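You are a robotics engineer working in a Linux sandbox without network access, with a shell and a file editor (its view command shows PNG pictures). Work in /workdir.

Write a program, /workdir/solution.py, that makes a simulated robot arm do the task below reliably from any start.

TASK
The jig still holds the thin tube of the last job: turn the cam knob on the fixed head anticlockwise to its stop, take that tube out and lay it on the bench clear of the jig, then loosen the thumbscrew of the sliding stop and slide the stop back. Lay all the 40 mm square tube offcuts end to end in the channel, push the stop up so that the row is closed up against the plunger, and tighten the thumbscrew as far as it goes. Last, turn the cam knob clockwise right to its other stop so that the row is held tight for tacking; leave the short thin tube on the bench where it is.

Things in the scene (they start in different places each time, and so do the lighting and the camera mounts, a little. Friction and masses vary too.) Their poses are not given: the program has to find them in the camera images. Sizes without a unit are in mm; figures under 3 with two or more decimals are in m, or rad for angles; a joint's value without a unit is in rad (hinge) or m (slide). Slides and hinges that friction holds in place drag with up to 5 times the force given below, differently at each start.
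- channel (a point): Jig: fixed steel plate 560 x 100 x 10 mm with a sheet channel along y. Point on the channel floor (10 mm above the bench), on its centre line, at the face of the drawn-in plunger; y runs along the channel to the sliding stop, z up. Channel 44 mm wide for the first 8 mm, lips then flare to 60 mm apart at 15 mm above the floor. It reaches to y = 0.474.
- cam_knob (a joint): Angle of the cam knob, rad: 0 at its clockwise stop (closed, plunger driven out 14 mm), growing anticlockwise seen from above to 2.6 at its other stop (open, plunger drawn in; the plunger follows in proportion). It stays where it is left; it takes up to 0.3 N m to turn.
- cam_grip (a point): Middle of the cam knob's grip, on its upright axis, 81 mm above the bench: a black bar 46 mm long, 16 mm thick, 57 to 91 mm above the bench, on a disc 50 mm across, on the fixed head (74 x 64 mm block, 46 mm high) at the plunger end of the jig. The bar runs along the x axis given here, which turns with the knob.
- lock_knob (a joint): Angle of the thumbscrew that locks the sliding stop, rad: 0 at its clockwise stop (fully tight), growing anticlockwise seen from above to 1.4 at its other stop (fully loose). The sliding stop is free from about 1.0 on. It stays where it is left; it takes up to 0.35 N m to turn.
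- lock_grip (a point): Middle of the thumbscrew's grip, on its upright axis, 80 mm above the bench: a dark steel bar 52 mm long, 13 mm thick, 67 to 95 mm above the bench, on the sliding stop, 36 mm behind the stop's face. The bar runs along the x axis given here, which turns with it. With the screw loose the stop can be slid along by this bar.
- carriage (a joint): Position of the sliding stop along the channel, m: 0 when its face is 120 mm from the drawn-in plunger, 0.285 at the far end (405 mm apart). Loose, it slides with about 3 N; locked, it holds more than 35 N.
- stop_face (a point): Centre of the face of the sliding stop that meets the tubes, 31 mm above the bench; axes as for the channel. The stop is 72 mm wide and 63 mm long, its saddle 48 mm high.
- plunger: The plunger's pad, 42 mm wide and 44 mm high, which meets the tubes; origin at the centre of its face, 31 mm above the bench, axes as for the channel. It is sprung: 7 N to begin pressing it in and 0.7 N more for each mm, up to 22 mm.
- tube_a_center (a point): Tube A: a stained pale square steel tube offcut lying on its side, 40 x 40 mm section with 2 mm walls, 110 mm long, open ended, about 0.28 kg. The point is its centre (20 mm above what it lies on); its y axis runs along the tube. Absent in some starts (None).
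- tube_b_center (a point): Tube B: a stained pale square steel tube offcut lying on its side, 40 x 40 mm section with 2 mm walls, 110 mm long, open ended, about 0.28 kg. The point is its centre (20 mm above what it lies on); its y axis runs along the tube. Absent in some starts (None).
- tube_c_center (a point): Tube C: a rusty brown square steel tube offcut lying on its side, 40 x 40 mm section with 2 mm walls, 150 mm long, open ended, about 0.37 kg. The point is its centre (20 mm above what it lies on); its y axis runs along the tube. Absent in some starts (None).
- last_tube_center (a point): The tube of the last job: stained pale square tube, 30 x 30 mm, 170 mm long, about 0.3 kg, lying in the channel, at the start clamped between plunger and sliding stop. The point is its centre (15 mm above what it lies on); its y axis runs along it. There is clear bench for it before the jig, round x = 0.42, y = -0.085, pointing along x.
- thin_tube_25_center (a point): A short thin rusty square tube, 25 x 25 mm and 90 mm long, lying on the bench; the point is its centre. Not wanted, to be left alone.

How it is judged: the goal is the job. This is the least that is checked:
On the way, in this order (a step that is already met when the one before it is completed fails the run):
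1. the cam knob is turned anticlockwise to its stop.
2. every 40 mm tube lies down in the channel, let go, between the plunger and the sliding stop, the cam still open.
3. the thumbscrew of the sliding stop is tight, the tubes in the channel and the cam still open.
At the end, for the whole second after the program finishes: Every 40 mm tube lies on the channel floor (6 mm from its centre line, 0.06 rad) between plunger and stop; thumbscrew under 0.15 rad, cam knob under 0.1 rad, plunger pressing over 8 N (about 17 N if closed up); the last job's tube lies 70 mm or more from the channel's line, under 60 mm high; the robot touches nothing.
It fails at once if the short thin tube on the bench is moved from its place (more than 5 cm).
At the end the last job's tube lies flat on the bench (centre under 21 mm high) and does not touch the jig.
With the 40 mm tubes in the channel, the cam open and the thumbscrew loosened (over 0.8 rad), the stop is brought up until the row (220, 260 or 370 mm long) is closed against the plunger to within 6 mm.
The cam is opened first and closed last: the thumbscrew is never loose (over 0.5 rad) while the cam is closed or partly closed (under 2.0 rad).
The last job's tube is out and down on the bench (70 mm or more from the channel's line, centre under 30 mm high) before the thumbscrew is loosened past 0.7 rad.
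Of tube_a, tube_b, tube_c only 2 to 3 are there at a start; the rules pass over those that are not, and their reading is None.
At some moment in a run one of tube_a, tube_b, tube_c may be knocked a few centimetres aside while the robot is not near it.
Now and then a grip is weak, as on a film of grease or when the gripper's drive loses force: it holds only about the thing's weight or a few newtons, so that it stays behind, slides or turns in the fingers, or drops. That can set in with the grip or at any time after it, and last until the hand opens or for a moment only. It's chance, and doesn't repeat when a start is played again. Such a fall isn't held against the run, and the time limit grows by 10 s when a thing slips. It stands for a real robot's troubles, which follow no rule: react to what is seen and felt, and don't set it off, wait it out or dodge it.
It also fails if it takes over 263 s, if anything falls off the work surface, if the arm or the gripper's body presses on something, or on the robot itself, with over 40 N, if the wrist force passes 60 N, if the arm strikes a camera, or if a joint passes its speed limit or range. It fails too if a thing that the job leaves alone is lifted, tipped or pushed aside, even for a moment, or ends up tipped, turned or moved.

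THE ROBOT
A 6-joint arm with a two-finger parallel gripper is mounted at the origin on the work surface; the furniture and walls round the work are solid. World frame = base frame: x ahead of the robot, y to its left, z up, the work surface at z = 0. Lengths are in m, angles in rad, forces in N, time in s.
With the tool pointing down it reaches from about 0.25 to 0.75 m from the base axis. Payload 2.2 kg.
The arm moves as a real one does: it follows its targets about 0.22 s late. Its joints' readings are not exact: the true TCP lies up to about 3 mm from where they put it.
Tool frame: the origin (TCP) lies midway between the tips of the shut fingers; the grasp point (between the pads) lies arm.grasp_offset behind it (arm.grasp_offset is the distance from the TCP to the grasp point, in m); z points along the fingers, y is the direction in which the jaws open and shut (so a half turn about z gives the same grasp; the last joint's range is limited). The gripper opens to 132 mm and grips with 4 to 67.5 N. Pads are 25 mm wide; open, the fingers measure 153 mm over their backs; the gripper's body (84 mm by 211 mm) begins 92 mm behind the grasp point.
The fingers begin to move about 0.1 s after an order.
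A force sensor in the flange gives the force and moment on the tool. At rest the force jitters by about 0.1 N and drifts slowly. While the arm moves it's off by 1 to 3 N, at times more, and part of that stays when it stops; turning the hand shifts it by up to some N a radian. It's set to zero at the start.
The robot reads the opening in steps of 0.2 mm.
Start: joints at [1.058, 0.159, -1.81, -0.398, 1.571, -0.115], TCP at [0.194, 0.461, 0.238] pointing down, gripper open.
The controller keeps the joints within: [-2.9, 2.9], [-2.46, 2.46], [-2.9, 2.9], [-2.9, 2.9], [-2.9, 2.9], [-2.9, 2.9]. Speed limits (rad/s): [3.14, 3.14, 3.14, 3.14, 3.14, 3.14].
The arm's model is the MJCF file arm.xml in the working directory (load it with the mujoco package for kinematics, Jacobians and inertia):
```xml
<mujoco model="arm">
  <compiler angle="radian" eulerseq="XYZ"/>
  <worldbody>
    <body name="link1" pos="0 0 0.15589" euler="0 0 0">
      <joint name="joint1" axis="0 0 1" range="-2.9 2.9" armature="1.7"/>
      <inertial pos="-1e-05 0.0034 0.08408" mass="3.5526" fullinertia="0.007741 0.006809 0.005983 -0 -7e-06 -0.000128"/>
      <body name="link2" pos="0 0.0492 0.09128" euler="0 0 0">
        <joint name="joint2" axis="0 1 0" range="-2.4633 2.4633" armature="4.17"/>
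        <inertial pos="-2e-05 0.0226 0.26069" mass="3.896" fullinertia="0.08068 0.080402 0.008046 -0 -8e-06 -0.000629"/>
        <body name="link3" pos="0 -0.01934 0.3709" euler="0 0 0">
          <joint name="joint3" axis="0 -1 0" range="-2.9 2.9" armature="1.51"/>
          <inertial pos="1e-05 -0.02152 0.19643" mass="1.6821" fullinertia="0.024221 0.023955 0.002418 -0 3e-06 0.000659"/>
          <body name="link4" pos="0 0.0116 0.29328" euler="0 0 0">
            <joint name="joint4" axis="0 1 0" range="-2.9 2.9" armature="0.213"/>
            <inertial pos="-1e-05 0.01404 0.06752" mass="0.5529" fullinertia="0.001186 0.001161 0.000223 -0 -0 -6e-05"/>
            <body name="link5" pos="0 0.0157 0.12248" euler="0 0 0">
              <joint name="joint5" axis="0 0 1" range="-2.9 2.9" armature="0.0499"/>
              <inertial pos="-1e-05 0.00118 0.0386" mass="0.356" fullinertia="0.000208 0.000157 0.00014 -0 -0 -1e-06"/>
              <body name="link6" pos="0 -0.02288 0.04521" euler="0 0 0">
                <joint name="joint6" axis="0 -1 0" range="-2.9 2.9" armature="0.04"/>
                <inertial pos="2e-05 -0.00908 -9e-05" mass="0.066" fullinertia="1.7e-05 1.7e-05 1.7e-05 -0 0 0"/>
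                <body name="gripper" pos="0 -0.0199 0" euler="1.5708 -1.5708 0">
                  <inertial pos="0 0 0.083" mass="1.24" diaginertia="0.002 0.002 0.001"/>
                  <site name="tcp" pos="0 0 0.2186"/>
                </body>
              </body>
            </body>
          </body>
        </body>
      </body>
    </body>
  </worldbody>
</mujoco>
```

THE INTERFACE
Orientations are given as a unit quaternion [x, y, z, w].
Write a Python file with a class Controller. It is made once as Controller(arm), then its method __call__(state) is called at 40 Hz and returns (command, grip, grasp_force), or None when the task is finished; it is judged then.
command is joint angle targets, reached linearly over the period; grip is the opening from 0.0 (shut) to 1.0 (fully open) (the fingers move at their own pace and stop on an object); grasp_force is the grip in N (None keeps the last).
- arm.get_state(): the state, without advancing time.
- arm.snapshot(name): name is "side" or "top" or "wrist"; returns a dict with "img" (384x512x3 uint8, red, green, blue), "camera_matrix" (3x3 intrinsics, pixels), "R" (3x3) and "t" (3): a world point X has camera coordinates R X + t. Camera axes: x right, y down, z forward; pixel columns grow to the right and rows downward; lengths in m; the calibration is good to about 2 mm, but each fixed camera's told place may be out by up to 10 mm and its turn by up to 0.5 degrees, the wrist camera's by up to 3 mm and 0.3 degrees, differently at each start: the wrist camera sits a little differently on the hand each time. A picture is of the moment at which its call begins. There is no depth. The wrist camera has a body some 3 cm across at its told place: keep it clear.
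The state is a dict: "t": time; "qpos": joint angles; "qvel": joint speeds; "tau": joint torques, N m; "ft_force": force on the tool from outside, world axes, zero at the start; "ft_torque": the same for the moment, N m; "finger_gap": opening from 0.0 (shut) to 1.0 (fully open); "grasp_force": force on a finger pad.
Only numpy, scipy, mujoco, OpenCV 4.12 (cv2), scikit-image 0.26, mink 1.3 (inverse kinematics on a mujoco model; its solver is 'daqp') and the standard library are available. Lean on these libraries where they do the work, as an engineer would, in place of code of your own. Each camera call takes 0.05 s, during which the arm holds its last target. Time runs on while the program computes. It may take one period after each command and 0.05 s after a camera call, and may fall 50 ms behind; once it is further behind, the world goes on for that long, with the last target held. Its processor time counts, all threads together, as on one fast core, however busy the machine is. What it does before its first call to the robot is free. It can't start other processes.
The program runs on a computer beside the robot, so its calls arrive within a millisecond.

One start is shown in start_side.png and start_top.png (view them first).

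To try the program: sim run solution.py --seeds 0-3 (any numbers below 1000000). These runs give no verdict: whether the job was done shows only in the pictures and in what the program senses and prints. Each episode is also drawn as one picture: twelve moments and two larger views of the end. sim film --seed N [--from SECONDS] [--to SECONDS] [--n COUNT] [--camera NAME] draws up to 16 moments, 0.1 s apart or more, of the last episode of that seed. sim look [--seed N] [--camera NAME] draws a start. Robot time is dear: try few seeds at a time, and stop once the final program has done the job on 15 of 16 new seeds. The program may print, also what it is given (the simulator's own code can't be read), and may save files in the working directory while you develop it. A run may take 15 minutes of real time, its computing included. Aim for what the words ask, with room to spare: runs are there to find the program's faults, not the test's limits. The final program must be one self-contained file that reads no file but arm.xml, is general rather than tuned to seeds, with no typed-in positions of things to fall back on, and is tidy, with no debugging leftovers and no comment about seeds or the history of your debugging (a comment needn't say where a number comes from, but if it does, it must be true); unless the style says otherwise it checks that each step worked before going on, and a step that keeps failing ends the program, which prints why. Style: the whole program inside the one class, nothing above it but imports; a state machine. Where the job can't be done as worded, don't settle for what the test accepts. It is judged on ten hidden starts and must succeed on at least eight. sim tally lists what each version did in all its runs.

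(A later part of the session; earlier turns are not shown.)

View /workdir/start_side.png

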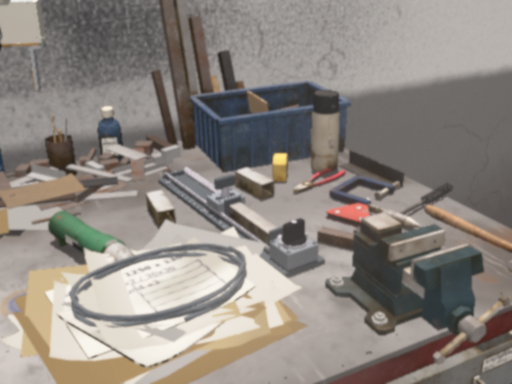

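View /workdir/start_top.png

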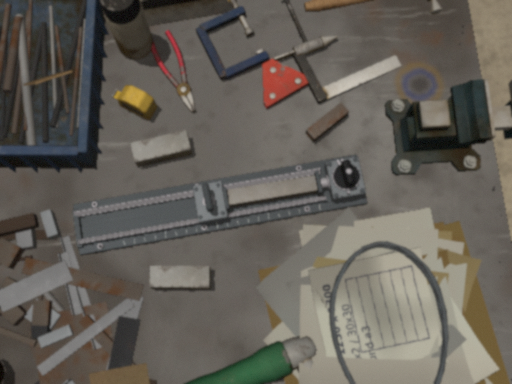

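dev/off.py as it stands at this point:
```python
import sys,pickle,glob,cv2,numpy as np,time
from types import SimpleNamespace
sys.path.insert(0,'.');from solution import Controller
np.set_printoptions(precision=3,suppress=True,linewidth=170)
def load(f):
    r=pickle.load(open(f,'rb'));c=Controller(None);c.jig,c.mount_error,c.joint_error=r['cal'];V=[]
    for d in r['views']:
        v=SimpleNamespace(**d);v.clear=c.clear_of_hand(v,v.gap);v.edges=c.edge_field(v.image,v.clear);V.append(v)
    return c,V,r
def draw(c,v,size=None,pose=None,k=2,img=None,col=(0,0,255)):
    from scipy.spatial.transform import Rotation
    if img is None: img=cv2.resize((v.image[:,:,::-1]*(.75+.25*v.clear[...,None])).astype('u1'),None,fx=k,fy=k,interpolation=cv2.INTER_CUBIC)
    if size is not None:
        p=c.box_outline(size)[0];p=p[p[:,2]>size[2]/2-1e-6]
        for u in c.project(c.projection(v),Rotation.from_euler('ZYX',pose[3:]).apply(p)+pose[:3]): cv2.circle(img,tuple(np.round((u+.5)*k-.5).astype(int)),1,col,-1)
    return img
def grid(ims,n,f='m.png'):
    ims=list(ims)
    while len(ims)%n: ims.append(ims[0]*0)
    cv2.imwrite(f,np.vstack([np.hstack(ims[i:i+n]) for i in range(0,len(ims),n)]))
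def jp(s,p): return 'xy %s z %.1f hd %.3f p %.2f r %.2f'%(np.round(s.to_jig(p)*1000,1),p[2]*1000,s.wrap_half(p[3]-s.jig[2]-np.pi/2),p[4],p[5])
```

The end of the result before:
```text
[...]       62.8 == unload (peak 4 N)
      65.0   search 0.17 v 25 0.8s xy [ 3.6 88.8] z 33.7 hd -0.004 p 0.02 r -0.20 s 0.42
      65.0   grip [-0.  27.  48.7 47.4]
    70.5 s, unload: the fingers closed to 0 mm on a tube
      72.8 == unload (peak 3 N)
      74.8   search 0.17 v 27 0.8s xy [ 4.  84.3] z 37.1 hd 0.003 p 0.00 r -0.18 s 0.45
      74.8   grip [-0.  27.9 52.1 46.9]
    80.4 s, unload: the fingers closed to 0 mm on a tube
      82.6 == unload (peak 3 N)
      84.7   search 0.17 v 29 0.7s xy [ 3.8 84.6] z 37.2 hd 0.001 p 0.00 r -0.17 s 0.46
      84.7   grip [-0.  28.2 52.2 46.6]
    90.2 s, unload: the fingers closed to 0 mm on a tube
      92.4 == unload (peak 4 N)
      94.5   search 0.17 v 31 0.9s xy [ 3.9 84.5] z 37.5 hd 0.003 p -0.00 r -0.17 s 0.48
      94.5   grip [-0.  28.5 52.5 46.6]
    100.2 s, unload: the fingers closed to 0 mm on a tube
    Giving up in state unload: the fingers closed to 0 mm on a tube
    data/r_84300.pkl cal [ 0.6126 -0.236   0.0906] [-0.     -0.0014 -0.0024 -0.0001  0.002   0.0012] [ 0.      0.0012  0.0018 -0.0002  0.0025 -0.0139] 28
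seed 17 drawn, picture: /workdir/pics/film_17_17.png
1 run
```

```bash
cd /workdir; python3 - <<'E'
import sys;sys.path.insert(0,'dev')
from off import *
c,V,r=load('data/r_97167.pkl');ims=[]
for l in [l for l in r['log'] if 79.5<l['t']<80.5]: print('%.3f'%l['t'],c.to_jig(l['hand'])*1e3,'%.1f'%(l['hand'][2]*1e3),(l['pose']-l['hand'])[:3]*1e3,l['force'],'%.1f %.0f'%(l['finger_gap']*132,l['grasp_force']),l['gap'])
ims+=[draw(c,V[i],k=1) for i in (13,17,18,33,34,39)]
c,V,r=load('data/r_84300.pkl')
ims+=[draw(c,V[i],k=1) for i in (0,1,2,12,13,14,15,16,23)]
grid(ims,3)
E
```

View /workdir/m.png

```text
79.508 [  0.365 228.509] 71.7 [-3.414 19.417  0.701] [ -5.587 -12.574  20.62 ] 12.7 67 0.0
79.533 [  0.356 229.625] 71.7 [-3.441 19.551  0.779] [ -4.084 -13.593  19.489] 12.7 67 0.0
79.558 [  0.338 230.797] 71.7 [-3.445 19.631  0.857] [ -3.61  -13.12   17.807] 12.7 67 0.0
79.583 [  0.33  231.991] 71.7 [-3.45  19.687  0.932] [ -2.771 -12.632  17.287] 12.7 67 0.0
79.608 [  0.328 233.214] 71.7 [-3.454 19.713  1.013] [ -2.317 -11.76   16.422] 12.7 67 0.0
79.633 [  0.208 235.358] 71.2 [-3.161 18.851  1.491] [ 9.695 -4.086 -0.214] 13.6 4 0.0
79.658 [  0.128 236.726] 71.2 [-3.045 18.747  1.513] [ 8.283 -7.177  1.108] 14.2 4 0.0
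79.683 [  0.098 238.248] 71.1 [-2.959 18.484  1.662] [ 7.018 -5.636  1.214] 14.8 4 0.0
79.708 [  0.096 239.601] 71.0 [-2.927 18.382  1.73 ] [ 7.586 -6.858  0.79 ] 15.2 4 0.0
79.733 [  0.08  240.961] 70.9 [-2.876 18.276  1.825] [ 7.872 -6.69   0.982] 15.8 4 0.0
79.758 [  0.062 242.263] 70.8 [-2.836 18.228  1.9  ] [ 7.796 -7.529  1.467] 16.2 4 0.0
79.783 [  0.056 243.554] 70.8 [-2.81  18.189  1.97 ] [ 7.545 -8.219  1.399] 16.6 4 0.0
79.808 [  0.039 244.826] 70.7 [0.18  0.029 2.047] [ 7.554 -7.713  0.489] 17.3 4 0.0
79.833 [  0.034 246.091] 70.6 [ 0.389 -1.218  2.104] [ 7.405 -7.401  0.401] 17.7 4 0.0
79.858 [  0.02  247.313] 70.6 [ 0.6   -2.422  2.173] [ 6.856 -6.112  0.315] 18.1 4 0.0
79.883 [  0.012 247.989] 70.5 [ 0.717 -3.087  2.209] [ 7.282 -5.33   0.768] 18.3 4 0.0
79.908 [  0.029 247.991] 70.5 [ 0.701 -3.092  2.203] [ 7.45  -5.671  0.574] 18.3 4 0.0
79.933 [  0.014 248.021] 70.5 [ 0.721 -3.119  2.214] [ 7.485 -6.526  0.81 ] 18.3 4 0.0
79.958 [  0.038 247.995] 70.5 [ 0.693 -3.097  2.2  ] [ 7.934 -5.91  -0.032] 18.3 4 0.0
79.983 [  0.015 248.001] 70.5 [ 0.716 -3.099  2.211] [ 6.858 -5.831  1.113] 18.3 4 0.0
80.008 [  0.027 247.961] 70.5 [ 0.698 -3.062  2.202] [ 7.485 -4.607  0.698] 18.3 4 0.056
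80.033 [  1.657 247.747] 71.2 [-0.945 -3.114  1.559] [ 58.838  -0.758 -44.056] 12.9 68 0.056
80.125 [  1.786 247.741] 71.3 [-1.073 -3.129  1.421] [ 20.373   1.966 -19.055] 14.0 10 0.056
80.150 [  1.541 247.865] 71.6 [-0.812 -3.212  1.173] [0.909 2.261 4.594] 17.5 0 0.056
80.175 [  0.572 247.882] 70.7 [ 0.148 -3.072  2.051] [-1.755  0.031 -2.135] 22.4 0 0.056
80.200 [ -0.044 248.06 ] 70.4 [ 0.784 -3.148  2.344] [-1.351  0.322  1.174] 28.1 0 0.056
80.225 [ -0.432 248.112] 70.0 [ 1.176 -3.137  2.702] [-0.521  0.572 -0.476] 34.5 0 0.056
80.250 [ -0.606 248.086] 69.9 [ 1.343 -3.083  2.789] [-0.633  0.996  0.497] 41.1 0 0.056
80.275 [ -0.661 247.996] 69.9 [ 1.383 -2.985  2.831] [0.486 0.268 0.253] 47.3 0 0.056
80.300 [ -0.684 247.812] 69.9 [ 1.376 -2.8    2.846] [-0.35   0.468  0.413] 50.7 0 0.056
80.325 [ -0.649 247.651] 69.9 [0.571 0.408 2.064] [0.012 0.162 0.53 ] 53.0 0 0.056
80.350 [ -0.694 247.491] 69.9 [0.589 0.573 2.113] [-0.297  0.893 -0.205] 54.2 0 0.056
80.375 [ -0.677 247.271] 69.9 [0.537 0.787 2.084] [-0.368  0.545  0.008] 54.9 0 0.056
80.400 [ -0.681 247.126] 69.9 [0.517 0.931 2.086] [-0.496  0.339  0.579] 55.3 0 0.056
80.425 [ -0.699 247.129] 69.9 [0.536 0.931 2.098] [-0.44   0.418  0.155] 55.7 0 0.056
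80.450 [ -0.644 247.193] 70.0 [0.492 0.859 1.951] [-0.194  0.441  0.073] 55.9 0 0.056
80.475 [ -0.56  247.198] 70.3 [0.41  0.841 1.722] [-0.558 -0.078  0.481] 55.9 0 0.056
```

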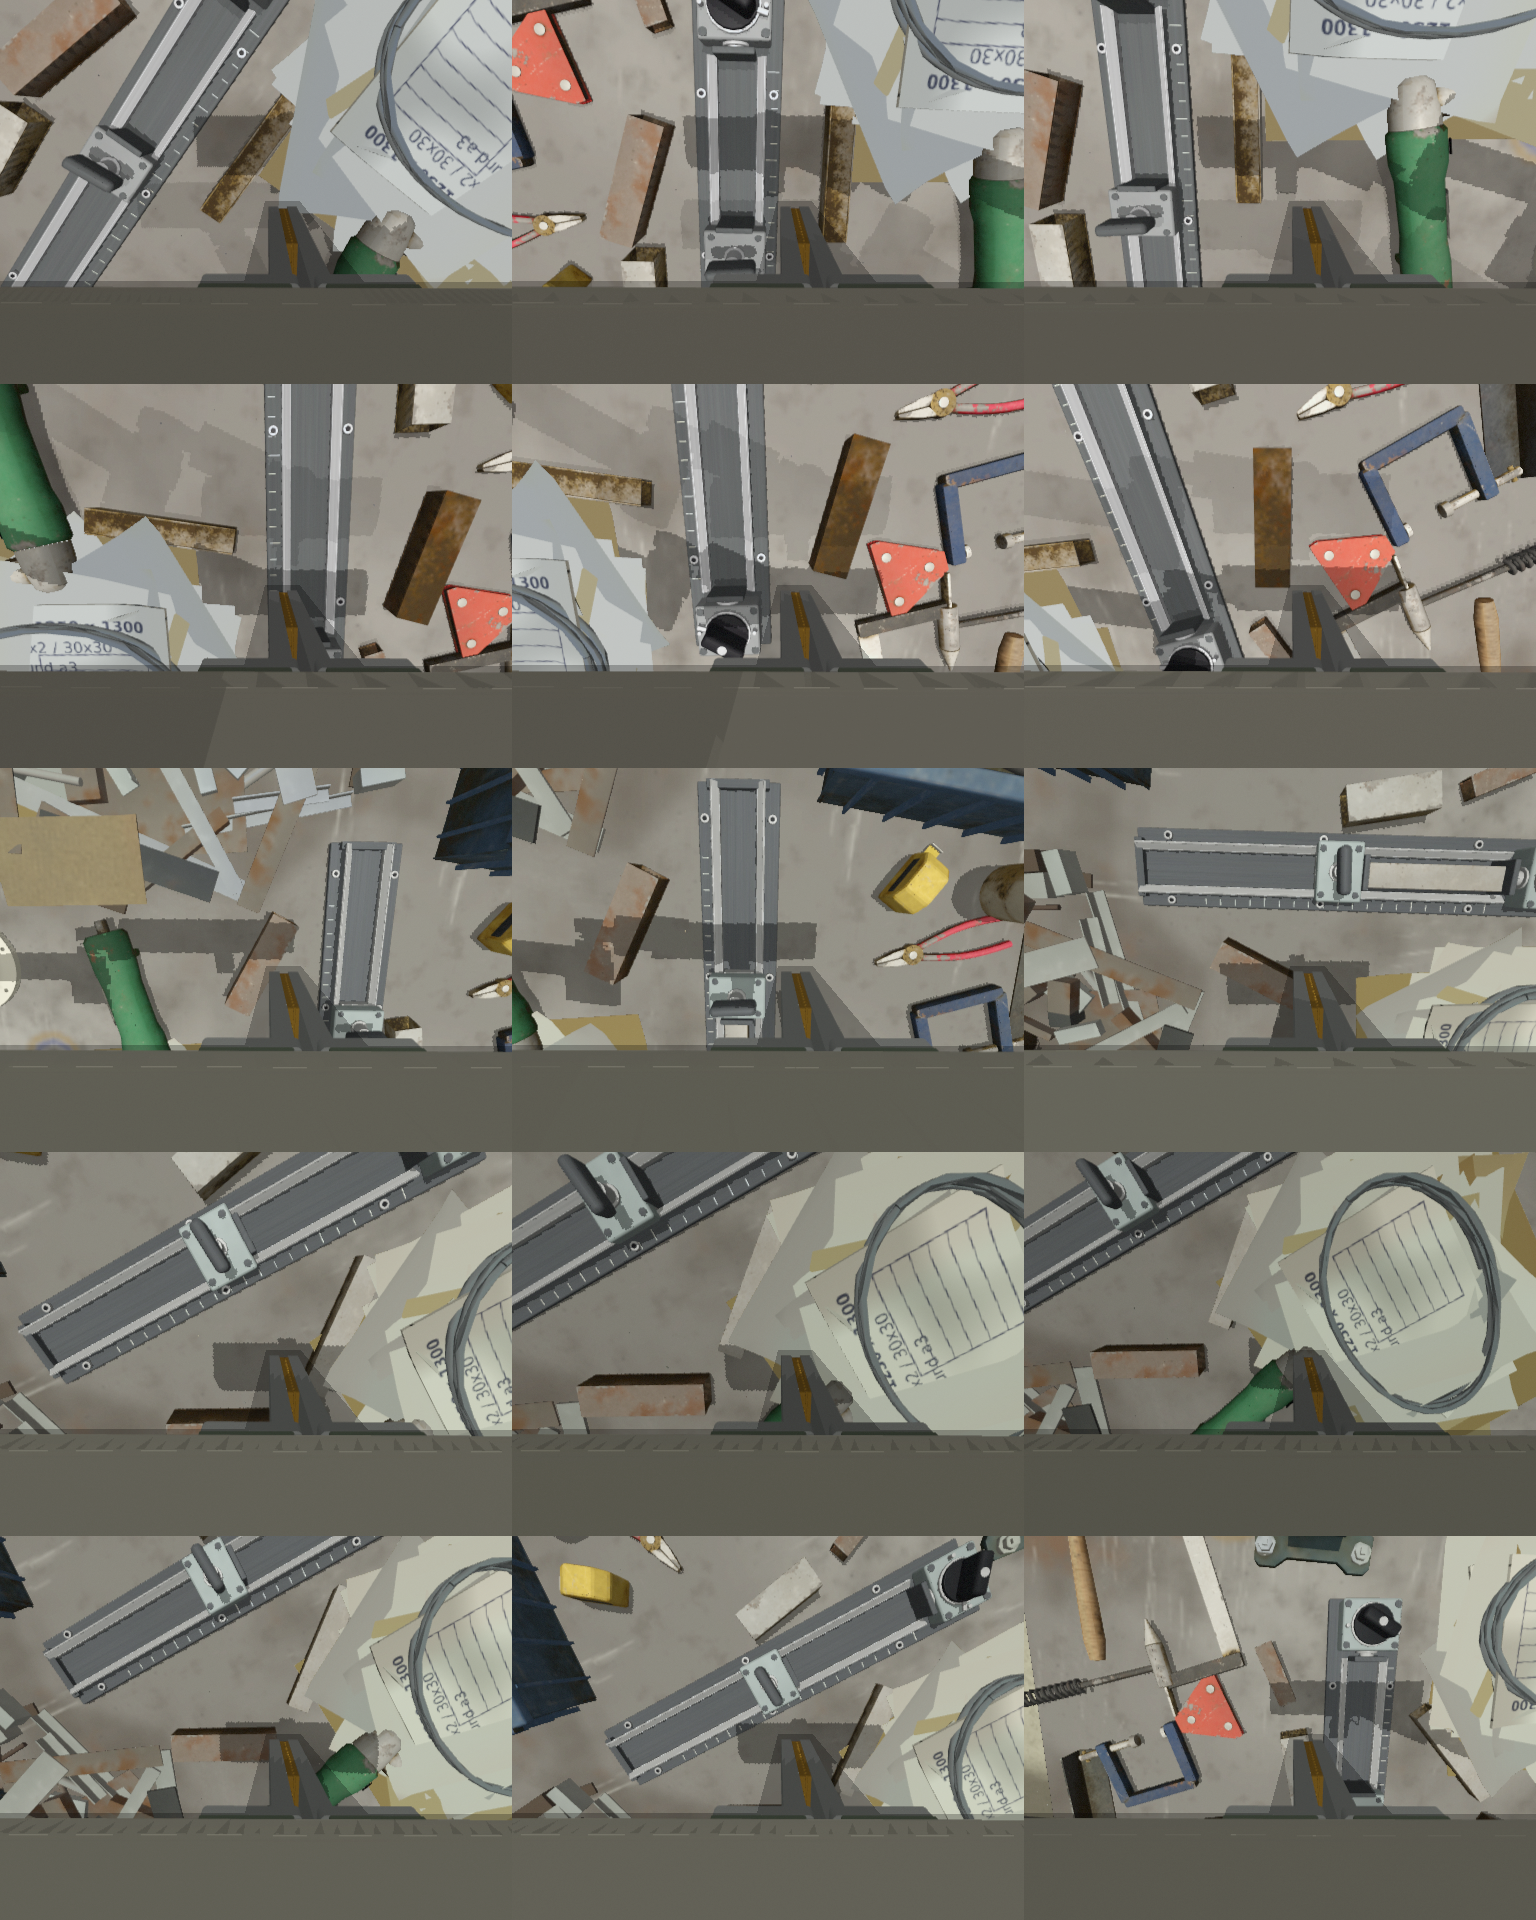

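```bash
cd /workdir; cat > dev/tint.py <<'E'
import sys;sys.path.insert(0,'dev')
from off import *
from scipy.spatial.transform import Rotation
def tint(c,views,pose,size):
    g=np.array([(x*size[0],y*size[1],size[2]/2) for x in np.linspace(-.42,.42,12) for y in (-.3,0,.3)])
    w=Rotation.from_euler('ZYX',pose[3:]).apply(g)+pose[:3];o=[]
    for v in views:
        u=c.project(c.projection(v),w)[None];col=c.sample(v.image,u[...,0],u[...,1])[0].astype(float)+5;ok=c.sample(v.clear,u[...,0],u[...,1])[0]>.99
        o+=list(np.log(col[ok,0]/col[ok,2]))
    return np.median(o) if o else np.nan
if __name__=='__main__':
  for f in sorted(glob.glob('data/r_*')):
    c,V,r=load(f);S=[v for v in V if v.name=='survey'][-6:]
    fl=tint(c,S,np.r_[c.from_jig(0,.36),.01,c.jig[2]+1.571,0,0],(.16,.03,0));T={}
    for call in r['calls']:
        if call[0]=='search' and call[5]:
            for p,s in call[5][:1]: T.setdefault(call[2][0],[]).append(round(tint(c,[V[i] for i in call[1]],p,call[2])-fl,2))
    e=[round(tint(c,[v],np.r_[c.from_jig(0,.36),.025,c.jig[2]+1.571,0,0],(.11,.04,.03))-fl,2) for v in V if v.name in('survey','unload','open_cam')]
    print(f,'floor %.2f'%fl,{k:np.array(v) for k,v in T.items()},'\n  empty',np.array(e))
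E
python3 dev/tint.py; python3 - <<'E'
import sys;sys.path.insert(0,'dev')
from off import *
c,V,r=load('data/r_84300.pkl');c.MIN_SCORE=.2;ims=[]
for ids in ((12,13),(14,15,16)):
    vs=[V[i] for i in ids]
    f=c.search(vs,c.LAST_TUBE,c.from_jig(-.11,.12),.2,[0.],count=5)
    for x in f: print(ids,jp(c,x.pose),x.score)
    ims+=[draw(c,v,c.LAST_TUBE,f[0].pose) for v in vs[:2]]
grid(ims,2)
E
```

View /workdir/m.png

```text
data/r_84300.pkl floor -0.04 {0.17: array([ 0.13,  0.14,  0.  , -0.  , -0.01, -0.  , -0.01]), 0.11: array([0.11]), 0.15: array([0.27]), 0.09: array([0.28])} 
  empty [-0.   -0.    0.    0.     nan -0.     nan   nan   nan   nan   nan   nan  0.   -0.    0.01 -0.    0.     nan   nan   nan   nan  0.     nan   nan   nan   nan   nan   nan
   nan   nan   nan   nan]
data/r_93095.pkl floor -0.05 {0.17: array([0.11, 0.11, 0.11, 0.11]), 0.11: array([0.09, 0.1 , 0.65, 0.1 , 0.66, 0.65, 0.09, 0.46]), 0.15: array([0.24, 0.24, 0.23, 0.23]), 0.09: array([0.24])} 
  empty [ 0.    0.    0.    0.01   nan -0.     nan   nan   nan   nan   nan   nan -0.    0.    0.    0.01   nan]
data/r_93715.pkl floor -0.10 {0.17: array([0.13, 0.13, 0.13]), 0.11: array([0.11, 0.11, 0.12, 0.11, 0.11, 0.11, 0.44, 0.44, 0.11, 0.11, 0.44, 0.44, 0.11, 0.11]), 0.15: array([0.12])} 
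  empty [ 0.01 -0.    0.    0.     nan -0.     nan   nan   nan   nan   nan   nan -0.01 -0.     nan]
data/r_93823.pkl floor -0.07 {0.17: array([0.12]), 0.11: array([0.1]), 0.15: array([0.24]), 0.09: array([0.27])} 
  empty [ 0.01  0.    0.    0.01   nan  0.01  0.01  0.   -0.    0.01   nan -0.  ]
data/r_97167.pkl floor -0.02 {0.17: array([0.12, 0.12, 0.57, 0.56, 0.39]), 0.11: array([0.1, 0.1, 0.1, 0.1, 0.1, 0.1]), 0.15: array([0.25, 0.25, 0.25, 0.79, 0.77, 0.48, 0.48, 0.48]), 0.09: array([0.26])} 
  empty [ 0.   -0.01  0.    0.     nan -0.01   nan   nan   nan   nan   nan   nan  0.   -0.   -0.    0.    0.04   nan   nan   nan -0.     nan]
data/r_97304.pkl floor -0.08 {0.17: array([0.12, 0.12, 0.12, 0.12]), 0.11: array([0.1, 0.1, 0.1, 0.1, 0.1]), 0.15: array([0.25, 0.24, 0.24]), 0.09: array([0.25])} 
  empty [ 0.01  0.    0.    0.     nan -0.01   nan   nan   nan   nan   nan   nan   nan   nan -0.    0.     nan]
(12, 13) xy [-136.4  125.3] z 14.1 hd 0.709 p 0.00 r 0.00 0.3449852394942567
(12, 13) xy [-5.8 94.6] z 14.7 hd -0.031 p 0.00 r 0.00 0.2594504345767823
(14, 15, 16) xy [-144.7  135.2] z 15.0 hd 0.713 p 0.00 r 0.00 0.4002279446624972
(14, 15, 16) xy [-4.6 93.8] z 16.5 hd -0.009 p 0.00 r 0.00 0.28743540645711596
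(14, 15, 16) xy [-244.8   24.8] z 16.4 hd -1.519 p 0.00 r 0.00 0.21597664924608917
```

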